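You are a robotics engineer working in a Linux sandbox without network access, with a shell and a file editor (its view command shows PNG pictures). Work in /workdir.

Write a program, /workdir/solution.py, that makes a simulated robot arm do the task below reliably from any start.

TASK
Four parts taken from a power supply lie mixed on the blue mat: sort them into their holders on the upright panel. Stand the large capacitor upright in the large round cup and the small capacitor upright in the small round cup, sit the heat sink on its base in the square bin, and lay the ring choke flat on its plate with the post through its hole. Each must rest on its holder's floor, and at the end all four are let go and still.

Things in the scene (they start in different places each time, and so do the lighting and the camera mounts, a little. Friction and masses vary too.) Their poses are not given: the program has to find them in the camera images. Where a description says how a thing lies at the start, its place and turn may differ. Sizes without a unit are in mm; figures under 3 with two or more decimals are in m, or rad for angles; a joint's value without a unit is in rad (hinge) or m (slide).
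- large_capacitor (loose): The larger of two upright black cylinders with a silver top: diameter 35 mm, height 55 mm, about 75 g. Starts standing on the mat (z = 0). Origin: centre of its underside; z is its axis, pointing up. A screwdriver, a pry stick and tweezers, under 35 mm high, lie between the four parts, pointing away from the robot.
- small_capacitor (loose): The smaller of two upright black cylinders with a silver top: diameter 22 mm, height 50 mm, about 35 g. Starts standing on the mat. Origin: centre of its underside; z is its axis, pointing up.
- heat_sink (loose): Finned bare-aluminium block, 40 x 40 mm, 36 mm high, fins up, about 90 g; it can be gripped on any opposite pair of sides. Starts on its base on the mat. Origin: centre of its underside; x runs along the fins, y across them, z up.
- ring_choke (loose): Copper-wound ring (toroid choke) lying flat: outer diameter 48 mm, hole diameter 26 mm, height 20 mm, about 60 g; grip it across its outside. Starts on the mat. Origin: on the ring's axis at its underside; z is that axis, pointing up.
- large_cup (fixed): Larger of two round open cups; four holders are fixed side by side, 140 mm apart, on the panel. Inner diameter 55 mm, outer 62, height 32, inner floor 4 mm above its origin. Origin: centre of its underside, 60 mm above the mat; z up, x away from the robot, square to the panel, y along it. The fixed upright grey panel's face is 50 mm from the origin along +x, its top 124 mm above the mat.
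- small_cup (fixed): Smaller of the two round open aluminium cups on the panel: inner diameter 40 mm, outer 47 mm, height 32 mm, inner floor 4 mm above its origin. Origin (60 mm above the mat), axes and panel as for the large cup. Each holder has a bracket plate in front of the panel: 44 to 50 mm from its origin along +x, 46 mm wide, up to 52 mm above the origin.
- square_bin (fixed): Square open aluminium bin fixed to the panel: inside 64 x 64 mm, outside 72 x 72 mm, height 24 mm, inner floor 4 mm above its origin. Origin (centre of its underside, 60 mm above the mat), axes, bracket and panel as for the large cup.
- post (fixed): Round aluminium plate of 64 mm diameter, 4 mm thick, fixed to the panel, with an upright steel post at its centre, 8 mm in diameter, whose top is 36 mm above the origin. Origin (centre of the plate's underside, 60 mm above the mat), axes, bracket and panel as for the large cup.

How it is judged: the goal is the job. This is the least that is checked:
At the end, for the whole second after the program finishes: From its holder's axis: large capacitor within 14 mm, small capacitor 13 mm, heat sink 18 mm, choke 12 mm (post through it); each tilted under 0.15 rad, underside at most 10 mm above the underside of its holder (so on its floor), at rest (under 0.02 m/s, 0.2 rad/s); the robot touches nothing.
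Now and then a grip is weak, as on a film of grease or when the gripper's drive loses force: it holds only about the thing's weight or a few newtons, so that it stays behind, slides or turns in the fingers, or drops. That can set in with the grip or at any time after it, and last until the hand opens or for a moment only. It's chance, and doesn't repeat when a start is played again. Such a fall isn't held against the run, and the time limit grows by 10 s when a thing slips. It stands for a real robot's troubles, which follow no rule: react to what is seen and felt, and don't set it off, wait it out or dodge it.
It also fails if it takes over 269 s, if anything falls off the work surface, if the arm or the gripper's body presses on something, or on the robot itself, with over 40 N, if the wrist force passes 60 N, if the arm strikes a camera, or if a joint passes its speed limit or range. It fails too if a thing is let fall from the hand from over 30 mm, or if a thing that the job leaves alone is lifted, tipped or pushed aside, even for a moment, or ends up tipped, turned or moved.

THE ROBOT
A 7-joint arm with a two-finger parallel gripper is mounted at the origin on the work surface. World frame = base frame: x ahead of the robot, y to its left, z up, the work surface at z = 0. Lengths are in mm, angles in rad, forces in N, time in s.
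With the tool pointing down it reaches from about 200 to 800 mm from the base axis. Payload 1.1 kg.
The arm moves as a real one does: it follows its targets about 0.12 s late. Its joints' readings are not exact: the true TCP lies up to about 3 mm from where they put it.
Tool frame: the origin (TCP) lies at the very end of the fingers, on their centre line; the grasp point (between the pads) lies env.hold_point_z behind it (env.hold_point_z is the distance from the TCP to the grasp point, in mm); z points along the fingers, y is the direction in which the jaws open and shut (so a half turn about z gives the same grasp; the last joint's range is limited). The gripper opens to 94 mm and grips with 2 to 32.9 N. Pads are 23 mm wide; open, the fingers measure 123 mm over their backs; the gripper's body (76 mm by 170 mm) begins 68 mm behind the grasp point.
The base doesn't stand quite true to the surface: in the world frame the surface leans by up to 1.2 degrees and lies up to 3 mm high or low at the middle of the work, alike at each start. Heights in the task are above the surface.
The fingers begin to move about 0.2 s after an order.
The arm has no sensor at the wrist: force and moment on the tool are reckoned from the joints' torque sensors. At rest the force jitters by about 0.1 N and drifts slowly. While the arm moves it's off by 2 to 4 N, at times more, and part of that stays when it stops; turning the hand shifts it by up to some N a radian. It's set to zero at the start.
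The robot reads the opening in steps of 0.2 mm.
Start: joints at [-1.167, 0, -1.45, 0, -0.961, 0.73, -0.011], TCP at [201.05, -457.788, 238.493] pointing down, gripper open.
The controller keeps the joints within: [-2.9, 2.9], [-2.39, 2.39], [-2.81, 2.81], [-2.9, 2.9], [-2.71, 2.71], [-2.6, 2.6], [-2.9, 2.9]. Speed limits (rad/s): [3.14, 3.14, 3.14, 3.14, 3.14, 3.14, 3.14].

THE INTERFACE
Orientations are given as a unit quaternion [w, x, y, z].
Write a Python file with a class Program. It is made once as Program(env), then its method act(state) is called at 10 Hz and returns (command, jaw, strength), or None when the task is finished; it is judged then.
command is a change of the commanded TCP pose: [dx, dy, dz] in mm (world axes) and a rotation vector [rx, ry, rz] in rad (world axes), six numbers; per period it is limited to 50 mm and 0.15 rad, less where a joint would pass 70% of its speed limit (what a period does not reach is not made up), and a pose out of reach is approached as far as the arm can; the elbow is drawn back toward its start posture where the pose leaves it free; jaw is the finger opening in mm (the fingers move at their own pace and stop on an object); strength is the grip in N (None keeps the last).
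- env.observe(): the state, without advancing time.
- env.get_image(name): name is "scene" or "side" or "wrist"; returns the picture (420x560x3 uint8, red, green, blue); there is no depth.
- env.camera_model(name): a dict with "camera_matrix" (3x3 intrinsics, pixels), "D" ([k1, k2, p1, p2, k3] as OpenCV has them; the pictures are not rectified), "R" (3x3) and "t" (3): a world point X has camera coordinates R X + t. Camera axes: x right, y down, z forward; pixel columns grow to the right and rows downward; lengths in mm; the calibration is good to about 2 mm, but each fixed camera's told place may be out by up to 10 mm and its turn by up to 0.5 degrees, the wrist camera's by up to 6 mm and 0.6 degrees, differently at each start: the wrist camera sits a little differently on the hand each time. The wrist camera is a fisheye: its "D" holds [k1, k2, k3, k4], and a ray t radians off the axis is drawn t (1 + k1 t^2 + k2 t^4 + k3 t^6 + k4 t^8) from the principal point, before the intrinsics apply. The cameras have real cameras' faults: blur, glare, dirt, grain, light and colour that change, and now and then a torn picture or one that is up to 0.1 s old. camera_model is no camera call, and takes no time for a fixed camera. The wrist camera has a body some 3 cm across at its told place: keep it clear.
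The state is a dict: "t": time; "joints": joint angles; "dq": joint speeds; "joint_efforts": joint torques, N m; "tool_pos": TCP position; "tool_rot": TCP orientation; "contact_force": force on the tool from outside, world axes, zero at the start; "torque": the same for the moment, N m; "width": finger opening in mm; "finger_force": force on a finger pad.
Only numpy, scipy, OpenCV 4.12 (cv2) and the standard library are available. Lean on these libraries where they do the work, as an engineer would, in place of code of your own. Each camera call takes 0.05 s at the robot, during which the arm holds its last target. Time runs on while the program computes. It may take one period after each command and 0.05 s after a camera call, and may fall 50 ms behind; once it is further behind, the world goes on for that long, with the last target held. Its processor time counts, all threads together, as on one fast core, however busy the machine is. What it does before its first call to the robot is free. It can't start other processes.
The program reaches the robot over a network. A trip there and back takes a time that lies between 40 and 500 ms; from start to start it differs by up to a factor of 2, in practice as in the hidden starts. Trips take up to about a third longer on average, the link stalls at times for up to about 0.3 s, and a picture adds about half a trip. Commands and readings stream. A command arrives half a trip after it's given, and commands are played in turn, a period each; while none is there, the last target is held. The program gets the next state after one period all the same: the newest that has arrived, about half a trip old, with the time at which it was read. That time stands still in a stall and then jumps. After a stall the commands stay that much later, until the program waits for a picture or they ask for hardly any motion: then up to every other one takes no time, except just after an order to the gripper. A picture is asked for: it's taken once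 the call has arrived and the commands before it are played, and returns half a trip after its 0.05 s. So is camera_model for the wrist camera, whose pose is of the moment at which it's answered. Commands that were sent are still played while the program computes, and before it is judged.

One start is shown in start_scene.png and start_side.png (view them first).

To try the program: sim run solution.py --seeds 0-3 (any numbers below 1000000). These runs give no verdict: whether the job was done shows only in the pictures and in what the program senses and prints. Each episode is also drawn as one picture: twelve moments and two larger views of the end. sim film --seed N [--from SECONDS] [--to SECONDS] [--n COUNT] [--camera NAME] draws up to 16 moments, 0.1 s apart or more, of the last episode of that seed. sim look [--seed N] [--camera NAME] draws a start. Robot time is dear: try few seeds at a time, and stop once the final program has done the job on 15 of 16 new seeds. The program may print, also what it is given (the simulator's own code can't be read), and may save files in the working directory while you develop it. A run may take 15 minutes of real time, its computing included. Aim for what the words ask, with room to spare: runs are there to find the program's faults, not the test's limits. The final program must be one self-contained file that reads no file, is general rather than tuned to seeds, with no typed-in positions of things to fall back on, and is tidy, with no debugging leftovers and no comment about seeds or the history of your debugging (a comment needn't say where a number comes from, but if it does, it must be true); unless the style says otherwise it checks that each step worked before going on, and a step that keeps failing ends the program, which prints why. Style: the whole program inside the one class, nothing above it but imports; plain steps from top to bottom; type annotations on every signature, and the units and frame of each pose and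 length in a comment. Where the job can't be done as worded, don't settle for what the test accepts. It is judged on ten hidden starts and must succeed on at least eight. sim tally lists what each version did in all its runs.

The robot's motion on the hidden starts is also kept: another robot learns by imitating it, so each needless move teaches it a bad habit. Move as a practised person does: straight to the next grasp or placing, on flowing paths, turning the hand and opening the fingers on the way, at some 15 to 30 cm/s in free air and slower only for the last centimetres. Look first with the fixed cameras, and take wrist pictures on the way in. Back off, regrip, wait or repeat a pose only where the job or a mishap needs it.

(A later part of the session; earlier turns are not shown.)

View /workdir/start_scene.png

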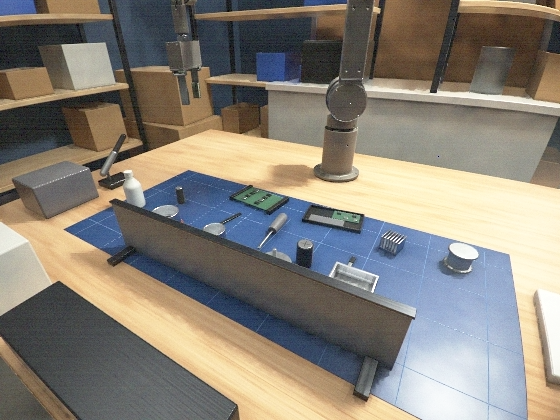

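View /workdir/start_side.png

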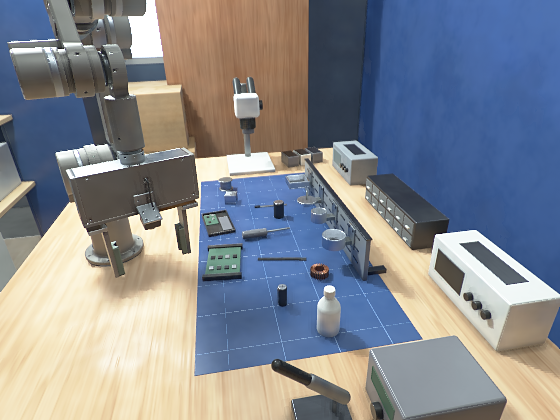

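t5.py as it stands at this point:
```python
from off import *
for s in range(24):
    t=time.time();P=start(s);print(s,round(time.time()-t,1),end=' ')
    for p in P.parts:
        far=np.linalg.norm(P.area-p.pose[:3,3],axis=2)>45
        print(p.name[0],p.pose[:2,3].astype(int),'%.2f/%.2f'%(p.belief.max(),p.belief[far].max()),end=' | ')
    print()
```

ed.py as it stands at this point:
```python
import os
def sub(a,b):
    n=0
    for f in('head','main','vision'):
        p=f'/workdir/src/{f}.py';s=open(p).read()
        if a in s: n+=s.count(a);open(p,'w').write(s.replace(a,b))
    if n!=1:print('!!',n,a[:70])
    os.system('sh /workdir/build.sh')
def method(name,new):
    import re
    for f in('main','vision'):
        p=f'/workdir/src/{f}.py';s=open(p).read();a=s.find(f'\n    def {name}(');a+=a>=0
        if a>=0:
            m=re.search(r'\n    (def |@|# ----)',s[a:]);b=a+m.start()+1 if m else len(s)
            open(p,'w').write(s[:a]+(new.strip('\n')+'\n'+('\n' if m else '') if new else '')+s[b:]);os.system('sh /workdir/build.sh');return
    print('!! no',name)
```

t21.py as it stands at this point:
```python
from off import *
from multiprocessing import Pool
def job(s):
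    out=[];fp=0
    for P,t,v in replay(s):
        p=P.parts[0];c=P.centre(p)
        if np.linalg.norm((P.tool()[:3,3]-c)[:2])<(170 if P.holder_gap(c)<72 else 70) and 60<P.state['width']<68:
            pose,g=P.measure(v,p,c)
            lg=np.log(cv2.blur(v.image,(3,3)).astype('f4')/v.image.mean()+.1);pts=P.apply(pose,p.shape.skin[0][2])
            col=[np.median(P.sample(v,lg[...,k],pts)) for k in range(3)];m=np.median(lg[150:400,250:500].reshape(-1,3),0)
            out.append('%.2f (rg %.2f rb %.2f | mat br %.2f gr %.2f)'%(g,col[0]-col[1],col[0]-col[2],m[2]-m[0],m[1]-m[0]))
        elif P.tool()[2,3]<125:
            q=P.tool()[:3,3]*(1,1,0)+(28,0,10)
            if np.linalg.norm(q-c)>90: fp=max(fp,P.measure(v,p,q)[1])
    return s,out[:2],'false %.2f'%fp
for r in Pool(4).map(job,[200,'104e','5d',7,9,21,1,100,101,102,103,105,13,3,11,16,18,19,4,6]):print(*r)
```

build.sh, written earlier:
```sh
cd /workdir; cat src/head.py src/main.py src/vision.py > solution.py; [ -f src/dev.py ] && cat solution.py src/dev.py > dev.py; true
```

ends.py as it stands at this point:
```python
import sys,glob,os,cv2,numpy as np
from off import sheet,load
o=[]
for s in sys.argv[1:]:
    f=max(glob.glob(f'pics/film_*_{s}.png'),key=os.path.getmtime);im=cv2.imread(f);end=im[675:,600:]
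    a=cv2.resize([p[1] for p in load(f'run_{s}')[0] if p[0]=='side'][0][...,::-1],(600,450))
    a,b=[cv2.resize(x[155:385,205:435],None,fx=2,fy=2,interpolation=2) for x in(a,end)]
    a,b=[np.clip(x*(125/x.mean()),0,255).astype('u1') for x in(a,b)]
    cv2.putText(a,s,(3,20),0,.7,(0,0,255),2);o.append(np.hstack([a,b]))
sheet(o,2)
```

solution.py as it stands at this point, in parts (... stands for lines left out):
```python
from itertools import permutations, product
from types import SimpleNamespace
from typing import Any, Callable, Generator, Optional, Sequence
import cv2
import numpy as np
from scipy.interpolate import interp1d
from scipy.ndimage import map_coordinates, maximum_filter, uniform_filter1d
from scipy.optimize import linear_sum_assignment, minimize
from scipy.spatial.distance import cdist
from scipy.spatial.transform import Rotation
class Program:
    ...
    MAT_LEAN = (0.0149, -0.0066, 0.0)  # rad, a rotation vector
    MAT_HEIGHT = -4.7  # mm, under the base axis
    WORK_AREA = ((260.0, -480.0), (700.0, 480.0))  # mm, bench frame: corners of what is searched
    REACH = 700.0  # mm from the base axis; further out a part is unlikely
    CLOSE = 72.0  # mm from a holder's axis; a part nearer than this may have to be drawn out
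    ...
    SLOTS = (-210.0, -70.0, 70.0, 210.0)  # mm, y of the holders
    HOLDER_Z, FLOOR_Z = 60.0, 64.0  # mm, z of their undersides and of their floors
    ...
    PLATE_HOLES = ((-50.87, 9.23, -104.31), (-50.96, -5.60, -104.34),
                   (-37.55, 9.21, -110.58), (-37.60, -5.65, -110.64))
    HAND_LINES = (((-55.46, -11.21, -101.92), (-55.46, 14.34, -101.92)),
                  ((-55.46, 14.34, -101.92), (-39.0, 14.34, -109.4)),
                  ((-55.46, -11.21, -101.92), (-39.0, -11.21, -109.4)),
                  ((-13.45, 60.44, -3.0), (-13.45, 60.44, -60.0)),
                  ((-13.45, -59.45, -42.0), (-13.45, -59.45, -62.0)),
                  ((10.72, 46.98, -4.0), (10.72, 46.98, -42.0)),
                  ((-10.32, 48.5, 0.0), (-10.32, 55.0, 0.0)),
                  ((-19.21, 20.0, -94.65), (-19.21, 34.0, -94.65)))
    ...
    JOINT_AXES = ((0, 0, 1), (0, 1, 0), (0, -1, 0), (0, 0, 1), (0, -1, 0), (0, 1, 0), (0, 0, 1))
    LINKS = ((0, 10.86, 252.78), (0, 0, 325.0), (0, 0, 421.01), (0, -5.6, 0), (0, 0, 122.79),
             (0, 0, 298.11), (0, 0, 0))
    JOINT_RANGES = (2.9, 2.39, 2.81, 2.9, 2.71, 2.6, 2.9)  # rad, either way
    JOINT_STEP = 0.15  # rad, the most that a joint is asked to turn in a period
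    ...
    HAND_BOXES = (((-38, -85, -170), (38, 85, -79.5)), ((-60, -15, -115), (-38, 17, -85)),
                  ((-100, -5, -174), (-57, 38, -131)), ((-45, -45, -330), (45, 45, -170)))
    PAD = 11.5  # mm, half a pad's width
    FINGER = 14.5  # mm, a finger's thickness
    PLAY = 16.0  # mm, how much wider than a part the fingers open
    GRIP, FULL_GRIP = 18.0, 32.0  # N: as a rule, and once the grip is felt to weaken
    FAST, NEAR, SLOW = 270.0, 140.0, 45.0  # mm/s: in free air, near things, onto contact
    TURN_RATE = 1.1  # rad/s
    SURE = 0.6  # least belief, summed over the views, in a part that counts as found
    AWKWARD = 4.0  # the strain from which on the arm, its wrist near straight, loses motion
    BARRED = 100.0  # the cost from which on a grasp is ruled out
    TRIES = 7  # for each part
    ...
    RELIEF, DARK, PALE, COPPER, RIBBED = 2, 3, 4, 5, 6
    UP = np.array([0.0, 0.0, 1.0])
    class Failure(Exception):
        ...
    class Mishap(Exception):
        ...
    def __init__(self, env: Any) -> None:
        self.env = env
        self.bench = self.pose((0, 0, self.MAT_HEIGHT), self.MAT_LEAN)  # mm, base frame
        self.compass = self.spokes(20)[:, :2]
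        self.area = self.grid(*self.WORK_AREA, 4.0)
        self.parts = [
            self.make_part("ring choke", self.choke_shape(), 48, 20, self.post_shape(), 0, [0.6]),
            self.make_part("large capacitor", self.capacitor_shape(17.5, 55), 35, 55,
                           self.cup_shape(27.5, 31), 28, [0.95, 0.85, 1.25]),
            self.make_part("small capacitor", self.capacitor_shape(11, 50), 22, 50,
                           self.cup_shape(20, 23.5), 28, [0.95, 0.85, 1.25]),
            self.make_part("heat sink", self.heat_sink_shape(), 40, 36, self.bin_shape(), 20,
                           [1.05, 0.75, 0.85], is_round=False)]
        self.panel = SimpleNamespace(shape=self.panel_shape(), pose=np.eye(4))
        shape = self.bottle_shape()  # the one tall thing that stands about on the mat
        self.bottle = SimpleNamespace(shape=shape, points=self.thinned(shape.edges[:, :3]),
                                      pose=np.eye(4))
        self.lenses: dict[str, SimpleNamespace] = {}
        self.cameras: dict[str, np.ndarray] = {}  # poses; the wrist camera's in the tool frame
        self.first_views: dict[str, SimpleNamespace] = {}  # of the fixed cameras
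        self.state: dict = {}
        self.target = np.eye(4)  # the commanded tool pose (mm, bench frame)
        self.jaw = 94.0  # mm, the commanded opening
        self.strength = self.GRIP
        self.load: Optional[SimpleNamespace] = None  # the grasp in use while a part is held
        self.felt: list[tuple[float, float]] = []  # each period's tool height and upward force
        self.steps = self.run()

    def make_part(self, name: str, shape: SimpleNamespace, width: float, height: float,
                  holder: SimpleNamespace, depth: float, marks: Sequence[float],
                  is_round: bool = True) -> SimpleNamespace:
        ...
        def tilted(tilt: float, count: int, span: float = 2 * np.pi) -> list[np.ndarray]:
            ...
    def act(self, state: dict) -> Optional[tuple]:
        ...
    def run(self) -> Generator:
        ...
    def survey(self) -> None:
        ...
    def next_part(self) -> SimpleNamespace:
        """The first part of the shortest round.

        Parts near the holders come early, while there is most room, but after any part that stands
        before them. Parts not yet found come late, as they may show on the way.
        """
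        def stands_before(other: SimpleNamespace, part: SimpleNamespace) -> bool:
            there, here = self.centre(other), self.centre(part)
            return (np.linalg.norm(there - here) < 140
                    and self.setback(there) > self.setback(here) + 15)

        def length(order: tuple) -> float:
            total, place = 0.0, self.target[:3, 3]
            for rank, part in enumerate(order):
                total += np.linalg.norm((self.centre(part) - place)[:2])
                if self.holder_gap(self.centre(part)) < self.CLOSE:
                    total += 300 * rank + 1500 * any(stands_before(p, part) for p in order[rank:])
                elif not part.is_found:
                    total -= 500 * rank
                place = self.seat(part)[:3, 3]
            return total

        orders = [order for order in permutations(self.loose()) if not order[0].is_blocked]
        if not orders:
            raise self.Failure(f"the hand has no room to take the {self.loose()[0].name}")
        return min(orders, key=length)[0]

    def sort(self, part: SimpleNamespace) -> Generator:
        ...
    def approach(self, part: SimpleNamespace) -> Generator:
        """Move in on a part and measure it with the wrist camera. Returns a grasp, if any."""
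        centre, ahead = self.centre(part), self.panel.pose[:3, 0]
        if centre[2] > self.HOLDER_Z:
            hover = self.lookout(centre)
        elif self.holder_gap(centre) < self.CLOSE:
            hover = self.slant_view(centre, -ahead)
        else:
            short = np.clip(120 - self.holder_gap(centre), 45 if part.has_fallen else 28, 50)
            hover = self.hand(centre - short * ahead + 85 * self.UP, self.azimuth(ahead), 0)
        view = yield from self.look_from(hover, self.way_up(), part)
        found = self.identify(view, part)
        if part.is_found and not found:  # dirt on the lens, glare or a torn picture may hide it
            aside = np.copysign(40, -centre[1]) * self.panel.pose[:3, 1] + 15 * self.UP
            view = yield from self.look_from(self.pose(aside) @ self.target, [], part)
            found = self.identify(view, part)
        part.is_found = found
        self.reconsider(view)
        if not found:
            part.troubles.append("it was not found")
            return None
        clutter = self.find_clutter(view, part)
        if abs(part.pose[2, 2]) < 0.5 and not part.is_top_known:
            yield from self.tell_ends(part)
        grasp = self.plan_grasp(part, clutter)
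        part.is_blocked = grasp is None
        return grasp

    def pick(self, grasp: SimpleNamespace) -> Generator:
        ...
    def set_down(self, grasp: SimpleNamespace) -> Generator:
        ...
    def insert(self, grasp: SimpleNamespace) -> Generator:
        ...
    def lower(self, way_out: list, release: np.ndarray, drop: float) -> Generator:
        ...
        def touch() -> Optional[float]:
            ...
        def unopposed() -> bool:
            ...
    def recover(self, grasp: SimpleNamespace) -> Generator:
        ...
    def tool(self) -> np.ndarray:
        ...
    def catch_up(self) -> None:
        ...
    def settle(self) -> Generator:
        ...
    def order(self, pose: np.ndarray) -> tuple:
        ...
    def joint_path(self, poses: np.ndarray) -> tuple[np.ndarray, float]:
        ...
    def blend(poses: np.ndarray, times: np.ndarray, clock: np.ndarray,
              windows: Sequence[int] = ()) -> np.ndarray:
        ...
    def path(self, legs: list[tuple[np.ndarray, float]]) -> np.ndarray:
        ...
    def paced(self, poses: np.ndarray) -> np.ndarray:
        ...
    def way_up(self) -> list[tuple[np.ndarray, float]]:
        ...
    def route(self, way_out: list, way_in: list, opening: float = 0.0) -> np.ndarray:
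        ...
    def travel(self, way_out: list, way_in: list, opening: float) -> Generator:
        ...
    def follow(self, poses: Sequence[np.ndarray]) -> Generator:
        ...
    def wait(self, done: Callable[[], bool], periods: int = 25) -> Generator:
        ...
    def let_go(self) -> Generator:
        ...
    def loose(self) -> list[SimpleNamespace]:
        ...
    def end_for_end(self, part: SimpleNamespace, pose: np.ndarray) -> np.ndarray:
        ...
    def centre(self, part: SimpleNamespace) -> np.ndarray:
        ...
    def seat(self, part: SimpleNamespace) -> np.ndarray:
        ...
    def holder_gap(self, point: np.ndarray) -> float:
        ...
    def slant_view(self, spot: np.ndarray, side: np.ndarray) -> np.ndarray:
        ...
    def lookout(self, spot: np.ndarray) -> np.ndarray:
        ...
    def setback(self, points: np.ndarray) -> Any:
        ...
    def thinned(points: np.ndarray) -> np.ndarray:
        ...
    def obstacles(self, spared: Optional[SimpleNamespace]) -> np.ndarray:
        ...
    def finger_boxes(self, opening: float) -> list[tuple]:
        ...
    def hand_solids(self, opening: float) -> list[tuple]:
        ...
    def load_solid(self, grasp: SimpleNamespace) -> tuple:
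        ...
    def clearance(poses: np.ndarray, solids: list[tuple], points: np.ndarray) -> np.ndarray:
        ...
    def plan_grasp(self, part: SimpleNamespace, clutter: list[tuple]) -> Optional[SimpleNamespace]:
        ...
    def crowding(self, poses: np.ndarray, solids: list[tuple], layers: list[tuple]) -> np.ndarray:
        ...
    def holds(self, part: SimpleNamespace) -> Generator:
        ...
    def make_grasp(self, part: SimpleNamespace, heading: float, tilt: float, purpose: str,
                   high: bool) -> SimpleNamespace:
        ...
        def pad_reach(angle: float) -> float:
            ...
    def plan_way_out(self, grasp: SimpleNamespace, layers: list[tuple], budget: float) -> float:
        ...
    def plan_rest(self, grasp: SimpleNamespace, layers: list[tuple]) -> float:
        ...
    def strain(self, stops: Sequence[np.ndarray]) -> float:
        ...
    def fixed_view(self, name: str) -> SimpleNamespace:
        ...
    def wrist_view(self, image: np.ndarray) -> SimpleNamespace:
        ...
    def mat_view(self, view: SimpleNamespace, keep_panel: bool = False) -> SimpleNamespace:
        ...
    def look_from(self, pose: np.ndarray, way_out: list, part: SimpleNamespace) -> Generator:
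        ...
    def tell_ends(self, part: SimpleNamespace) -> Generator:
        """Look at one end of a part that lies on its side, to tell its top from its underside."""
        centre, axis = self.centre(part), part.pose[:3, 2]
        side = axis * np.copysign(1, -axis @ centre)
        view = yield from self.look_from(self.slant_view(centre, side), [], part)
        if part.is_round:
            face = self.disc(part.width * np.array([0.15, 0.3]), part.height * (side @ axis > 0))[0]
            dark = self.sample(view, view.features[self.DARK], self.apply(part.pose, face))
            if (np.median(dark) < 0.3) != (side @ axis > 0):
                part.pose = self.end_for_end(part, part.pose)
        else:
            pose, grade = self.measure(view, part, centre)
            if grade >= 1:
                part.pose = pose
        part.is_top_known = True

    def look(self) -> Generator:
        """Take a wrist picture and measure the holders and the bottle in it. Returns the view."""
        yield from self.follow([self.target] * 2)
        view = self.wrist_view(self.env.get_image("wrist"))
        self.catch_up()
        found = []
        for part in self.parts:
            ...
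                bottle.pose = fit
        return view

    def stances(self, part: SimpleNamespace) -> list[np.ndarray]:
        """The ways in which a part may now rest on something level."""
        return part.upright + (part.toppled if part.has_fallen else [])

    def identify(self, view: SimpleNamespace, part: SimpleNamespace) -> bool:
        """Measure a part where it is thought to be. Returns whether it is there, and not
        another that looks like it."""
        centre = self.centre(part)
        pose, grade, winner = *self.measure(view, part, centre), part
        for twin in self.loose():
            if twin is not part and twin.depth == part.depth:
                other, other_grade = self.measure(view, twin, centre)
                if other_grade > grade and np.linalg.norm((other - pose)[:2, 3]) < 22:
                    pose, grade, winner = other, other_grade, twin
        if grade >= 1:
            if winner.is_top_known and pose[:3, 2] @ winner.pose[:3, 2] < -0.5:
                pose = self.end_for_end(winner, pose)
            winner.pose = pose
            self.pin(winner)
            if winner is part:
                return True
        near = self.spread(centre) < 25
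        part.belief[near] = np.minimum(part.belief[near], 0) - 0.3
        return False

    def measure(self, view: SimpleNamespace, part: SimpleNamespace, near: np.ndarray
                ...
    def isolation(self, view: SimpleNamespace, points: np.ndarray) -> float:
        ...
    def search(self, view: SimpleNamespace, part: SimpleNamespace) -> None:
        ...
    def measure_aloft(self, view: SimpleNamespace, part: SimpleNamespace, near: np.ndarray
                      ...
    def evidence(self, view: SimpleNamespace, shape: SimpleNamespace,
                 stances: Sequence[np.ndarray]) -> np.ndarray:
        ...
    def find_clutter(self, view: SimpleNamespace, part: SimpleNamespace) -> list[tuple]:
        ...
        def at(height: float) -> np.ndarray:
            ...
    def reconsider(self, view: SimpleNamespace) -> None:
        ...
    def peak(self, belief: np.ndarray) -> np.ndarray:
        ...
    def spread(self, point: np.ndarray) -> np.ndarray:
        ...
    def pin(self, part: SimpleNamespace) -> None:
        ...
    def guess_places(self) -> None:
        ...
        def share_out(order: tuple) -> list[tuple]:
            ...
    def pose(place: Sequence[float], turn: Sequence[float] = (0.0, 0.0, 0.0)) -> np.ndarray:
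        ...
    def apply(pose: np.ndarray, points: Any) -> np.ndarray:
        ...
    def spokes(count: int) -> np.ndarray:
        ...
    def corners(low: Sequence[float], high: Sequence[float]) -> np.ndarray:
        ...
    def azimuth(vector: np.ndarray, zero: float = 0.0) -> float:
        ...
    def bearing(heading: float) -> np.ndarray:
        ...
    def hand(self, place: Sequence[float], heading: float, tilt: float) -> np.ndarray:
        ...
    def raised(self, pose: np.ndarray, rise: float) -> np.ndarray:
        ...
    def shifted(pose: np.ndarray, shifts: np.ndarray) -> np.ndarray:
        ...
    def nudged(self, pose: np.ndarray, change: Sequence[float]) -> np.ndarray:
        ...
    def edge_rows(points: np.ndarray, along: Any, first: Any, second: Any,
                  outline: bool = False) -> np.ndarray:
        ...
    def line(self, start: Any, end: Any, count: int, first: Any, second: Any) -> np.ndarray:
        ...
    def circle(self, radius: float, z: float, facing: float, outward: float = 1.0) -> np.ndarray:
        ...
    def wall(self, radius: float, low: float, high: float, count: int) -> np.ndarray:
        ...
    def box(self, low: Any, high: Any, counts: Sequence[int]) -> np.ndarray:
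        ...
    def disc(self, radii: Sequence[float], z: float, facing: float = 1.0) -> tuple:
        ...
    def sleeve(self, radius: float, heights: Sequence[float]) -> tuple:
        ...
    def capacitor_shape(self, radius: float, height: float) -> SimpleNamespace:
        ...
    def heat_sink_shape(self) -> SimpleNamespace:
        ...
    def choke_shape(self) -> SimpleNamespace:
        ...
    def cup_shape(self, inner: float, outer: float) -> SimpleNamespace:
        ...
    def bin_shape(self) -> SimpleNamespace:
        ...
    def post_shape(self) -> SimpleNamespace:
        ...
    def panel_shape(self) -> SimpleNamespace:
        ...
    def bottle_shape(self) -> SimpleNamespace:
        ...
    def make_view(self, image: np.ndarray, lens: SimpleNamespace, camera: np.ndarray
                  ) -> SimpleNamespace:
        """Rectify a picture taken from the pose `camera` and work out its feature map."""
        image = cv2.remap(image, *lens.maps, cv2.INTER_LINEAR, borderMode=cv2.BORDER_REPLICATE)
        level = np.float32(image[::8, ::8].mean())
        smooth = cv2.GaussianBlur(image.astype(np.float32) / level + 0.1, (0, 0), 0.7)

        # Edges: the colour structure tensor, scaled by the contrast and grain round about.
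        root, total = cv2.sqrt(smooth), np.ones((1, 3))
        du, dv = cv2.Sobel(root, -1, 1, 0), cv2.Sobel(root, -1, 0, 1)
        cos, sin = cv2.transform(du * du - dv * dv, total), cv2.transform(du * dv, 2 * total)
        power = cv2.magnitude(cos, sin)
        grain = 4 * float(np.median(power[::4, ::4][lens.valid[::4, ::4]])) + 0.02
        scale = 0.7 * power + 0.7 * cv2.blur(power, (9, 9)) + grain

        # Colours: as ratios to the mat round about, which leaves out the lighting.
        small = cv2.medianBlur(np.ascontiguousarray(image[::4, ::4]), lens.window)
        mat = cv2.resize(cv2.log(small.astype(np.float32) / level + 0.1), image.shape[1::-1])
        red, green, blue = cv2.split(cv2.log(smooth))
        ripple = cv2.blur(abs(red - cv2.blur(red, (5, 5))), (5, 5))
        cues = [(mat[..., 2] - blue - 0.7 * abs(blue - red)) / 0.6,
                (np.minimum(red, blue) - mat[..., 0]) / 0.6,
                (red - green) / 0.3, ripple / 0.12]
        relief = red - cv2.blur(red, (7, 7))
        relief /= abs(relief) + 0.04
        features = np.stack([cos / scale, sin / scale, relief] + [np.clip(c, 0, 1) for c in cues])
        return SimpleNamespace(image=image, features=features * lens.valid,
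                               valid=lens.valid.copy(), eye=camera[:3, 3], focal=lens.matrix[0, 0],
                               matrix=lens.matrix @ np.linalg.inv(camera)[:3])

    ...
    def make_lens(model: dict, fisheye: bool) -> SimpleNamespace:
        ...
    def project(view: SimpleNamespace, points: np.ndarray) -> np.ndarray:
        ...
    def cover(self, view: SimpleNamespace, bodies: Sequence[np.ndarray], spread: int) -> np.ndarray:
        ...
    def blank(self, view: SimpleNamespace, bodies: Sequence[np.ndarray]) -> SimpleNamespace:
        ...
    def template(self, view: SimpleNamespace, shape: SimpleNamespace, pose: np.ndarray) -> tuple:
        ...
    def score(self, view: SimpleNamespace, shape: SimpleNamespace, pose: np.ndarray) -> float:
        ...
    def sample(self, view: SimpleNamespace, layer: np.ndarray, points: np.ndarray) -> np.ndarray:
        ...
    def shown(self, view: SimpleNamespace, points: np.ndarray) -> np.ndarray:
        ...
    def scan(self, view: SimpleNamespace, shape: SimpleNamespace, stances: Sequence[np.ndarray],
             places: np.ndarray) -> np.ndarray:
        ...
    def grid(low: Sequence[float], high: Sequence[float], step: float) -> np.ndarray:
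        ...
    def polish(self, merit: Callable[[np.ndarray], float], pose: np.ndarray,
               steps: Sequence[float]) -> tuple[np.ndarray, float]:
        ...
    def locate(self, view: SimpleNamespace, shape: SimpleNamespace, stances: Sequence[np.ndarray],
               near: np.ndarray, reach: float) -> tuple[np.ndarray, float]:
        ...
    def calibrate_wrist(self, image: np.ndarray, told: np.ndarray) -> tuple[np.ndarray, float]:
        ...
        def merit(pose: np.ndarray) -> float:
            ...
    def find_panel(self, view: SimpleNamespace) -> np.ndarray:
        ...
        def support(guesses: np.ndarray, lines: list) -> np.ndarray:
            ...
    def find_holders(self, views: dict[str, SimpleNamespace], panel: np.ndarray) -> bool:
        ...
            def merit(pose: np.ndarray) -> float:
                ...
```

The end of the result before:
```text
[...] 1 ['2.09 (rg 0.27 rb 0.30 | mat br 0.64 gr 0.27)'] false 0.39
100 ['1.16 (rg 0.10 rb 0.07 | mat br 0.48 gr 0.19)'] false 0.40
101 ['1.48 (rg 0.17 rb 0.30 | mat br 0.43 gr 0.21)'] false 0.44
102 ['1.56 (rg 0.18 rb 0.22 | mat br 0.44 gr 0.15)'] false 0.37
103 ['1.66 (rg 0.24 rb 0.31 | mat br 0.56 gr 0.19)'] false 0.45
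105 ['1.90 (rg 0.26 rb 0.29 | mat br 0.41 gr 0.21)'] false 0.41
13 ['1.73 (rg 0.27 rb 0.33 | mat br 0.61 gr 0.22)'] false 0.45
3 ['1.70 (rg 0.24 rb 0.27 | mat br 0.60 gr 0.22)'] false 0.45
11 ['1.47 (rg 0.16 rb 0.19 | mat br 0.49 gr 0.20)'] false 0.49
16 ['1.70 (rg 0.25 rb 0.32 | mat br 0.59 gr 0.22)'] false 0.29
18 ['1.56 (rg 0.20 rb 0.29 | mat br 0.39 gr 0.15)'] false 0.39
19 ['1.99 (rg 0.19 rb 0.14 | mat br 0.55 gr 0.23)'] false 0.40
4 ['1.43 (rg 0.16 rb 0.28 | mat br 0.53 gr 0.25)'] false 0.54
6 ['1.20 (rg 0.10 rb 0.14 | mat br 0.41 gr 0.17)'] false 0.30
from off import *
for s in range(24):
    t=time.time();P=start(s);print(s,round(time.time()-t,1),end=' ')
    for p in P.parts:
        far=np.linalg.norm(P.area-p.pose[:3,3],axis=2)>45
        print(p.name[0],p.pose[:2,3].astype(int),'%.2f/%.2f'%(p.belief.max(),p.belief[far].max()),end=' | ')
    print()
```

```bash
cd /workdir && python3 t5.py > t5a.txt; python3 - <<'E'
from ed import *
sub("(red - green) / 0.3, ripple / 0.12]","(red - green) / (0.3 * vividness), ripple / 0.12]")
sub("        cues = [(mat","        vividness = np.clip((mat[..., 2] - mat[..., 0]) / 0.6, 0.5, 1)  # glare washes colours out\n        cues = [(mat")
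sub("self.post_shape(), 0, [0.6])","self.post_shape(), 0, [0.5])")
E
python3 t21.py | sed 's/(rg[^)]*)//g'; python3 t5.py > t5b.txt; paste -d'\n' t5a.txt t5b.txt | awk -F'|' '{print $1 "|" $4}' | paste - -
```

```text
200 ['1.40 ', '1.58 '] false 0.46
104e [] false 0.44
5d ['2.28 '] false 2.06
7 ['1.36 '] false 0.51
9 ['2.01 '] false 0.56
21 ['2.40 '] false 0.56
1 ['2.52 '] false 0.47
100 ['1.51 '] false 0.47
101 ['2.00 '] false 0.52
102 ['2.17 '] false 0.44
103 ['2.00 '] false 0.54
105 ['2.56 '] false 0.50
13 ['2.10 '] false 0.54
3 ['2.11 '] false 0.54
11 ['1.90 '] false 0.59
16 ['2.12 '] false 0.35
18 ['2.22 '] false 0.47
19 ['2.42 '] false 0.48
4 ['1.81 '] false 0.64
6 ['1.74 '] false 0.36
0 2.4 r [440  24] 2.13/0.00 | h [440 292] 0.43/0.36 	0 1.7 r [440  24] 2.15/0.00 | h [440 292] 0.43/0.36 
1 2.1 r [ 564 -156] 1.04/0.08 | h [504 408] 0.48/0.41 	1 2.3 r [ 564 -156] 1.04/0.12 | h [504 408] 0.48/0.41 
2 2.2 r [ 440 -256] 2.25/0.00 | h [504 -72] 1.01/0.57 	2 2.6 r [ 440 -256] 2.70/0.00 | h [504 -72] 1.01/0.57 
3 2.2 r [520 172] 1.54/0.16 | h [420 148] 0.56/0.53 	3 2.0 r [520 172] 1.62/0.19 | h [420 148] 0.56/0.53 
4 2.5 r [ 428 -368] 2.23/0.00 | h [512 148] 0.62/0.43 	4 1.7 r [ 428 -368] 2.28/0.12 | h [512 148] 0.62/0.43 
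5 2.3 r [ 428 -136] 2.22/0.00 | h [ 560 -332] 1.57/0.47 	5 1.5 r [ 428 -136] 2.38/0.00 | h [ 560 -332] 1.57/0.47 
6 2.5 r [ 452 -264] 2.30/0.00 | h [448  68] 1.00/0.39 	6 1.7 r [ 452 -264] 2.34/0.06 | h [448  68] 1.00/0.39 
7 2.4 r [356 344] 1.52/0.13 | h [ 408 -152] 1.89/0.73 	7 1.6 r [356 344] 1.62/0.13 | h [ 408 -152] 1.89/0.73 
8 2.5 r [404 236] 0.66/0.00 | h [432 124] 1.02/0.38 	8 1.6 r [404 236] 0.76/0.04 | h [432 124] 1.01/0.38 
9 1.8 r [ 500 -164] 2.55/0.00 | h [424 -12] 0.89/0.51 	9 1.8 r [ 500 -164] 2.57/0.00 | h [424 -12] 0.89/0.51 
10 1.6 r [448  28] 1.48/0.00 | h [484 -52] 1.03/0.43 	10 1.7 r [448  28] 1.53/0.00 | h [484 -52] 1.03/0.43 
11 2.6 r [388 368] 1.94/0.10 | h [520  28] 1.03/0.74 	11 2.2 r [388 368] 2.08/0.29 | h [520  28] 1.03/0.74 
12 1.7 r [ 500 -260] 2.51/0.00 | h [560  48] 1.32/0.40 	12 2.0 r [ 500 -260] 2.57/0.00 | h [560  48] 1.32/0.40 
13 2.2 r [472 252] 1.94/0.05 | h [ 544 -196] 0.54/0.54 	13 2.1 r [472 252] 2.03/0.11 | h [ 544 -196] 0.54/0.54 
14 2.1 r [492  72] 1.64/0.00 | h [ 552 -220] 0.80/0.53 	14 2.0 r [492  72] 1.68/0.00 | h [ 552 -220] 0.80/0.52 
15 1.9 r [552 360] 0.95/0.00 | h [476 184] 1.14/0.49 	15 2.0 r [552 360] 1.10/0.00 | h [476 184] 1.14/0.49 
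16 2.1 r [ 380 -384] 2.04/0.00 | h [444 180] 1.17/0.97 	16 1.9 r [ 380 -384] 2.28/0.00 | h [444 180] 1.19/0.96 
17 2.1 r [ 356 -360] 2.67/0.00 | h [512 -60] 0.85/0.26 	17 1.9 r [ 356 -360] 2.94/0.00 | h [512 -60] 0.85/0.26 
18 2.1 r [ 480 -224] 1.54/0.00 | h [ 496 -124] 1.13/0.38 	18 1.7 r [ 480 -224] 1.72/0.00 | h [ 496 -124] 1.19/0.38 
19 2.2 r [556  -8] 0.43/0.00 | h [ 540 -316] 1.22/0.93 	19 1.6 r [556  -8] 0.43/0.09 | h [ 540 -316] 1.22/0.93 
20 2.1 r [ 448 -320] 3.18/0.00 | h [424 -96] 0.84/0.40 	20 1.6 r [ 448 -320] 3.27/0.02 | h [424 -96] 0.84/0.39 
21 2.6 r [408 312] 1.71/0.11 | h [ 548 -372] 1.02/0.56 	21 1.6 r [408 312] 1.76/0.13 | h [ 548 -372] 1.01/0.56 
22 2.2 r [ 508 -332] 2.70/0.00 | h [548 204] 1.27/0.68 	22 2.3 r [ 508 -332] 2.93/0.00 | h [548 204] 1.27/0.68 
23 2.5 r [412 272] 2.03/0.07 | h [ 456 -184] 2.01/0.66 	23 2.5 r [412 272] 2.03/0.07 | h [ 456 -184] 2.01/0.66
```

```bash
cd /workdir && python3 - <<'E'
from ed import *
sub('''        found = self.identify(view, part)
        if part.is_found and''','''        doubt = 1.5 - part.belief.max() / 2  # the surer its place, the less a picture has to show
        found = self.identify(view, part, np.clip(doubt, 0.8, 1))
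        if part.is_found and''')
sub('''            found = self.identify(view, part)
        part.is_found = found
''','''            found = self.identify(view, part, np.clip(doubt, 0.5, 1))
        if not found:
            near = self.spread(centre) < 25
            part.belief[near] = np.minimum(0.4 * part.belief[near], 0.6) - 0.4
            part.is_found = False
''')
sub('''part: SimpleNamespace) -> bool:
        """Measure a part where it is thought to be. Returns whether it is there, and not
        another that looks like it."""''','''part: SimpleNamespace, enough: float) -> bool:
        """Measure a part where it is thought to be. Returns whether it is there, and not
        another that looks like it. If it stands upright, the grade `enough` will do."""''')
sub('''        if grade >= 1:
            if winner.is_top_known and pose[:3, 2] @ winner.pose[:3, 2] < -0.5:
                pose = self.end_for_end(winner, pose)
            winner.pose = pose
            self.pin(winner)
            if winner is part:
                return True
        near = self.spread(centre) < 25
        part.belief[near] = np.minimum(part.belief[near], 0) - 0.3
        return False
''','''        if grade < (enough if winner is part and pose[2, 2] > 0.98 else 1):
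            return False
        if winner.is_top_known and pose[:3, 2] @ winner.pose[:3, 2] < -0.5:
            pose = self.end_for_end(winner, pose)
        winner.pose = pose
        self.pin(winner)
        return winner is part
''')
E
sim tally | tail -4
```

View /workdir/pics/film_66_201.png

View /workdir/pics/film_66_203.png

```text
version 17, inj.py: 1 runs, on seeds 104; peak wrist force 12 N, highest fall 60 mm, largest shift of a thing to be left alone 0 mm
version 18, solution.py: 4 runs, on seeds 200-203; peak wrist force 10 N, highest fall 0 mm, largest shift of a thing to be left alone 0 mm
version 19, dev.py: 1 runs, on seeds 200; peak wrist force 9 N, highest fall 0 mm, largest shift of a thing to be left alone 0 mm
The program as it stands hasn't run.
```

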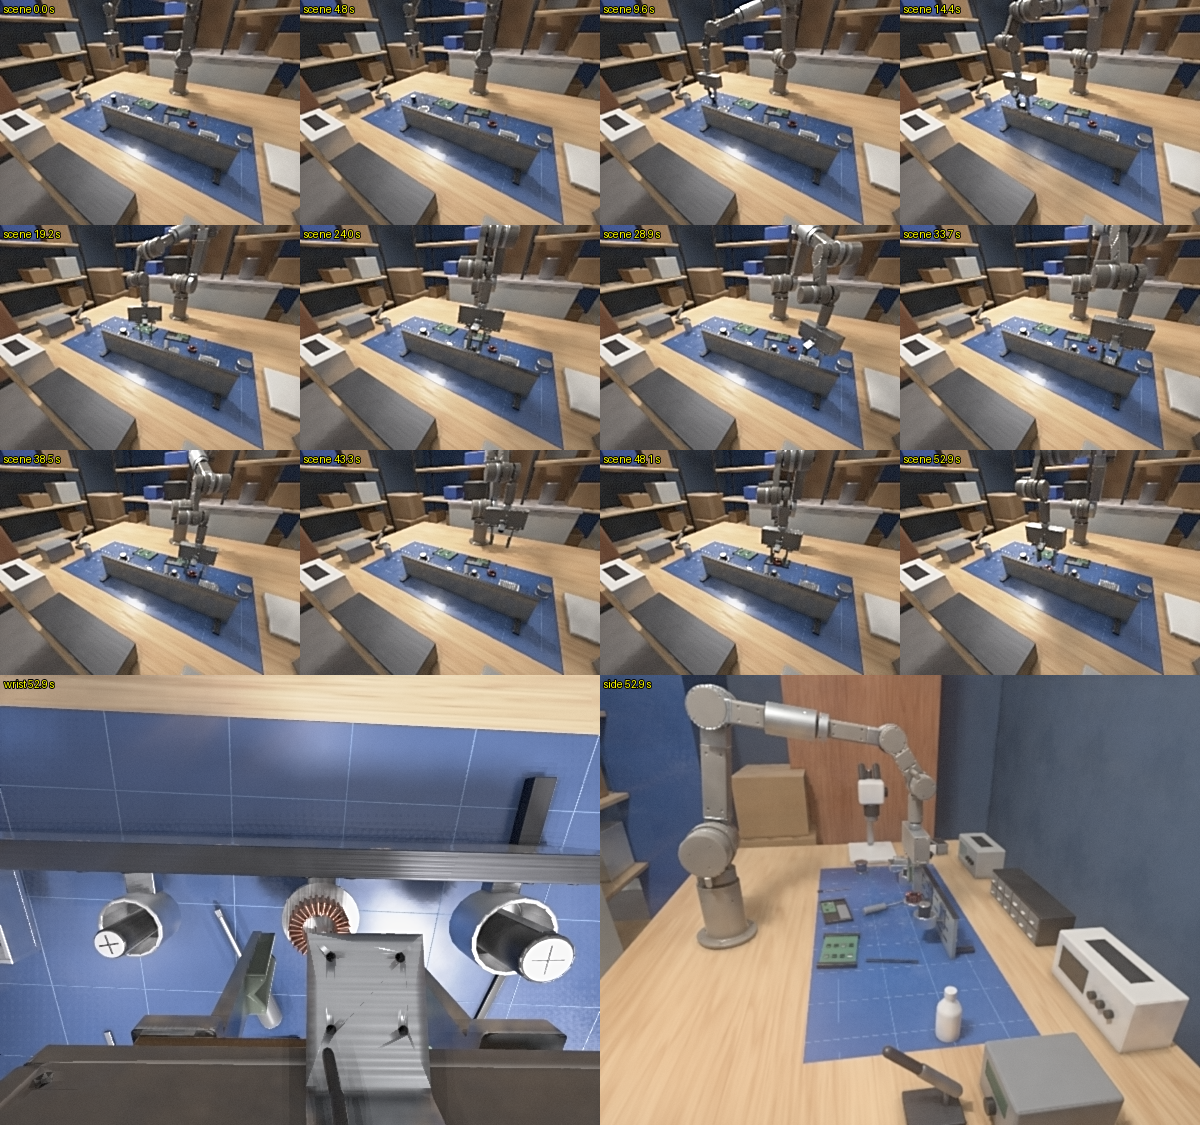

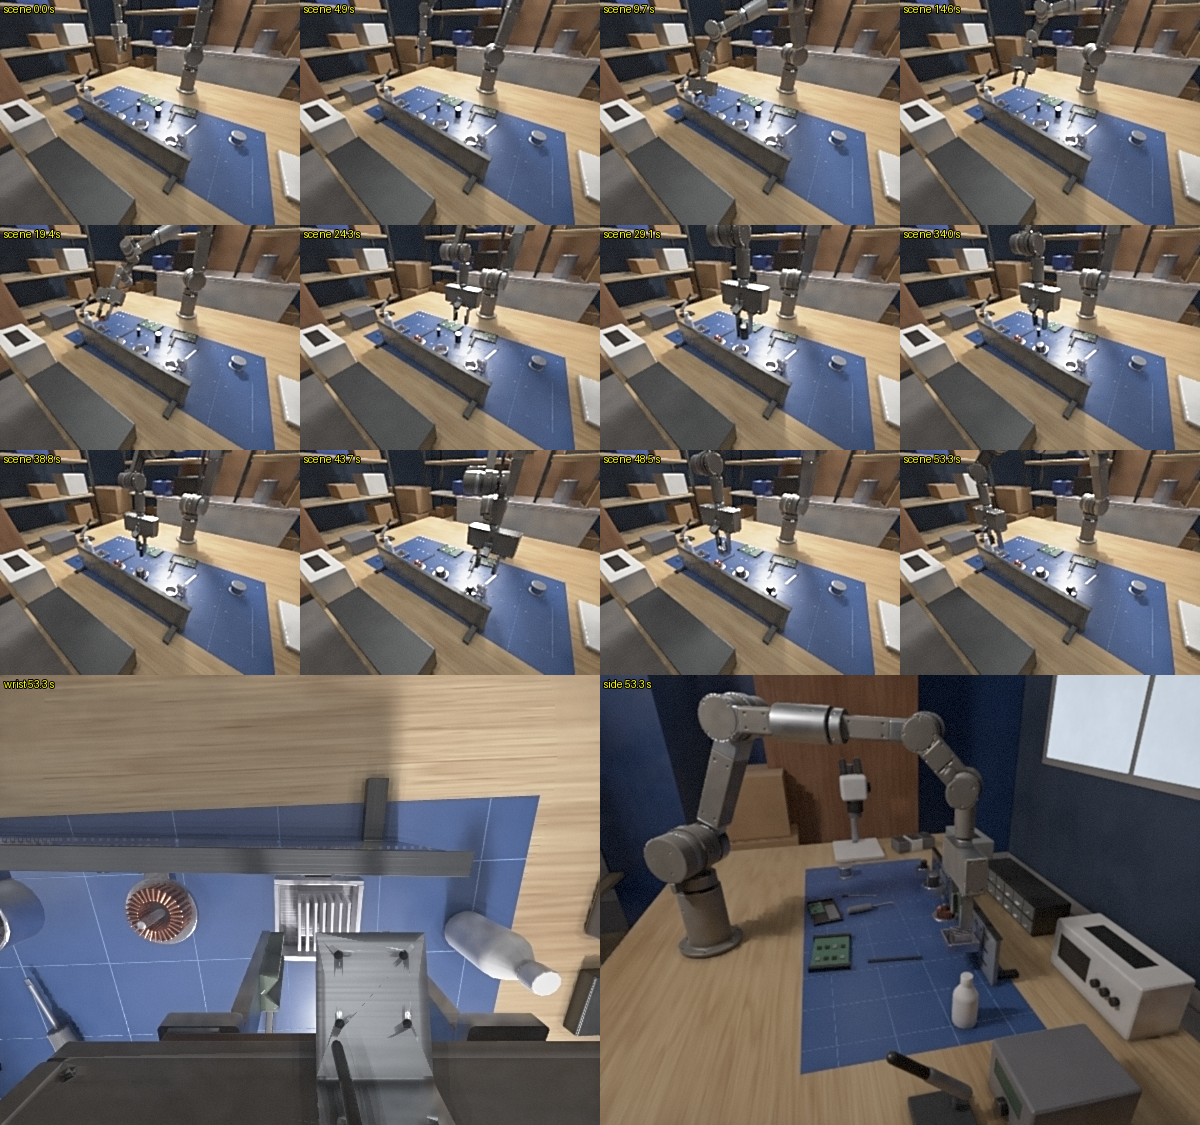

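```bash
cd /workdir && sh build.sh; python3 -m py_compile solution.py && sed -n '/    def approach/,/    def pick/p;/    def identify/,/    def measure(/p' solution.py; awk 'length>100{print FNR": "$0}' solution.py; md5sum solution.py
```

```text
    def approach(self, part: SimpleNamespace) -> Generator:
        """Move in on a part and measure it with the wrist camera. Returns a grasp, if any."""
        centre, ahead = self.centre(part), self.panel.pose[:3, 0]
        if centre[2] > self.HOLDER_Z:
            hover = self.lookout(centre)
        elif self.holder_gap(centre) < self.CLOSE:
            hover = self.slant_view(centre, -ahead)
        else:
            short = np.clip(120 - self.holder_gap(centre), 45 if part.has_fallen else 28, 50)
            hover = self.hand(centre - short * ahead + 85 * self.UP, self.azimuth(ahead), 0)
        view = yield from self.look_from(hover, self.way_up(), part)
        doubt = 1.5 - part.belief.max() / 2  # the surer its place, the less a picture has to show
        found = self.identify(view, part, np.clip(doubt, 0.8, 1))
        if part.is_found and not found:  # dirt on the lens, glare or a torn picture may hide it
            aside = np.copysign(40, -centre[1]) * self.panel.pose[:3, 1] + 15 * self.UP
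            view = yield from self.look_from(self.pose(aside) @ self.target, [], part)
            found = self.identify(view, part, np.clip(doubt, 0.5, 1))
        if not found:
            near = self.spread(centre) < 25
            part.belief[near] = np.minimum(0.4 * part.belief[near], 0.6) - 0.4
            part.is_found = False
        self.reconsider(view)
        if not found:
            part.troubles.append("it was not found")
            return None
        clutter = self.find_clutter(view, part)
        if abs(part.pose[2, 2]) < 0.5 and not part.is_top_known:
            yield from self.tell_ends(part)
        grasp = self.plan_grasp(part, clutter)
        part.is_blocked = grasp is None
        return grasp

    def pick(self, grasp: SimpleNamespace) -> Generator:
    def identify(self, view: SimpleNamespace, part: SimpleNamespace, enough: float) -> bool:
        """Measure a part where it is thought to be. Returns whether it is there, and not
        another that looks like it. If it stands upright, the grade `enough` will do."""
        centre = self.centre(part)
        pose, grade, winner = *self.measure(view, part, centre), part
        for twin in self.loose():
            if twin is not part and twin.depth == part.depth:
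                other, other_grade = self.measure(view, twin, centre)
                if other_grade > grade and np.linalg.norm((other - pose)[:2, 3]) < 22:
                    pose, grade, winner = other, other_grade, twin
        if grade < (enough if winner is part and pose[2, 2] > 0.98 else 1):
            return False
        if winner.is_top_known and pose[:3, 2] @ winner.pose[:3, 2] < -0.5:
            pose = self.end_for_end(winner, pose)
        winner.pose = pose
        self.pin(winner)
        return winner is part

    def measure(self, view: SimpleNamespace, part: SimpleNamespace, near: np.ndarray
a96437a0fadf847542a9e3bf463d61dc  solution.py
```

```bash
cd /workdir && python3 - <<'E'
from ed import *
sub('''        if part.is_found and not found:  # dirt on the lens, glare or a torn picture may hide it
''','''        near = self.spread(centre) < 25
        if not found and (part.belief[near] > self.SURE).any():
            # Dirt on the lens, glare or a torn picture may hide it.
''')
sub('''            near = self.spread(centre) < 25
            part.belief[near] = np.minimum(0.4''','''            part.belief[near] = np.minimum(0.4''')
E
python3 -m py_compile solution.py && md5sum solution.py && sim run solution.py --seeds 204-207 | tee -a final.txt | sed 's/peaks (.*limit)://'
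cat > ends2.py <<'E'
import sys,glob,os,cv2,numpy as np
o=[]
for s in sys.argv[1:]:
    im=cv2.imread(max(glob.glob(f'pics/film_*_{s}.png'),key=os.path.getmtime))
    w=im[675:,:600];side=cv2.resize(im[675:,600:][155:385,205:435],(450,450),interpolation=2)
    sc=cv2.resize(im[450:675,900:][55:205,70:250],(540,450),interpolation=2)
    a=np.hstack([np.clip(x*(120/x.mean()),0,255).astype('u1') for x in(w,side,sc)])
    cv2.putText(a,s,(3,40),0,.9,(0,0,255),2);o.append(a)
cv2.imwrite('v.png',np.vstack(o))
E
python3 ends2.py 204 205 206 207
```

```text
462ec8fc6652a326271bc72ba6cd48a6  solution.py
seed 204: ran (42.75 s, 2.58 s of it while the program computed)
   {'wrist_N': 7.91, 'joint_speed': 0.44}
  printed:
    All four parts are in their holders.
seed 205: ran (52.57 s, 2.01 s of it while the program computed)
   {'wrist_N': 8.66, 'joint_speed': 0.28}
  printed:
    The ring choke: it slipped out of the fingers; looking for it.
    All four parts are in their holders.
seed 206: ran (43.23 s, 1.86 s of it while the program computed)
   {'wrist_N': 7.69, 'joint_speed': 0.26}
  printed:
    All four parts are in their holders.
seed 207: ran (46.06 s, 1.78 s of it while the program computed)
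   {'wrist_N': 8.49, 'joint_speed': 0.33}
  printed:
    All four parts are in their holders.
seed 204 drawn, picture: /workdir/pics/film_71_204.png
seed 205 drawn, picture: /workdir/pics/film_71_205.png
seed 206 drawn, picture: /workdir/pics/film_71_206.png
seed 207 drawn, picture: /workdir/pics/film_71_207.png
4 run
```

View /workdir/v.png

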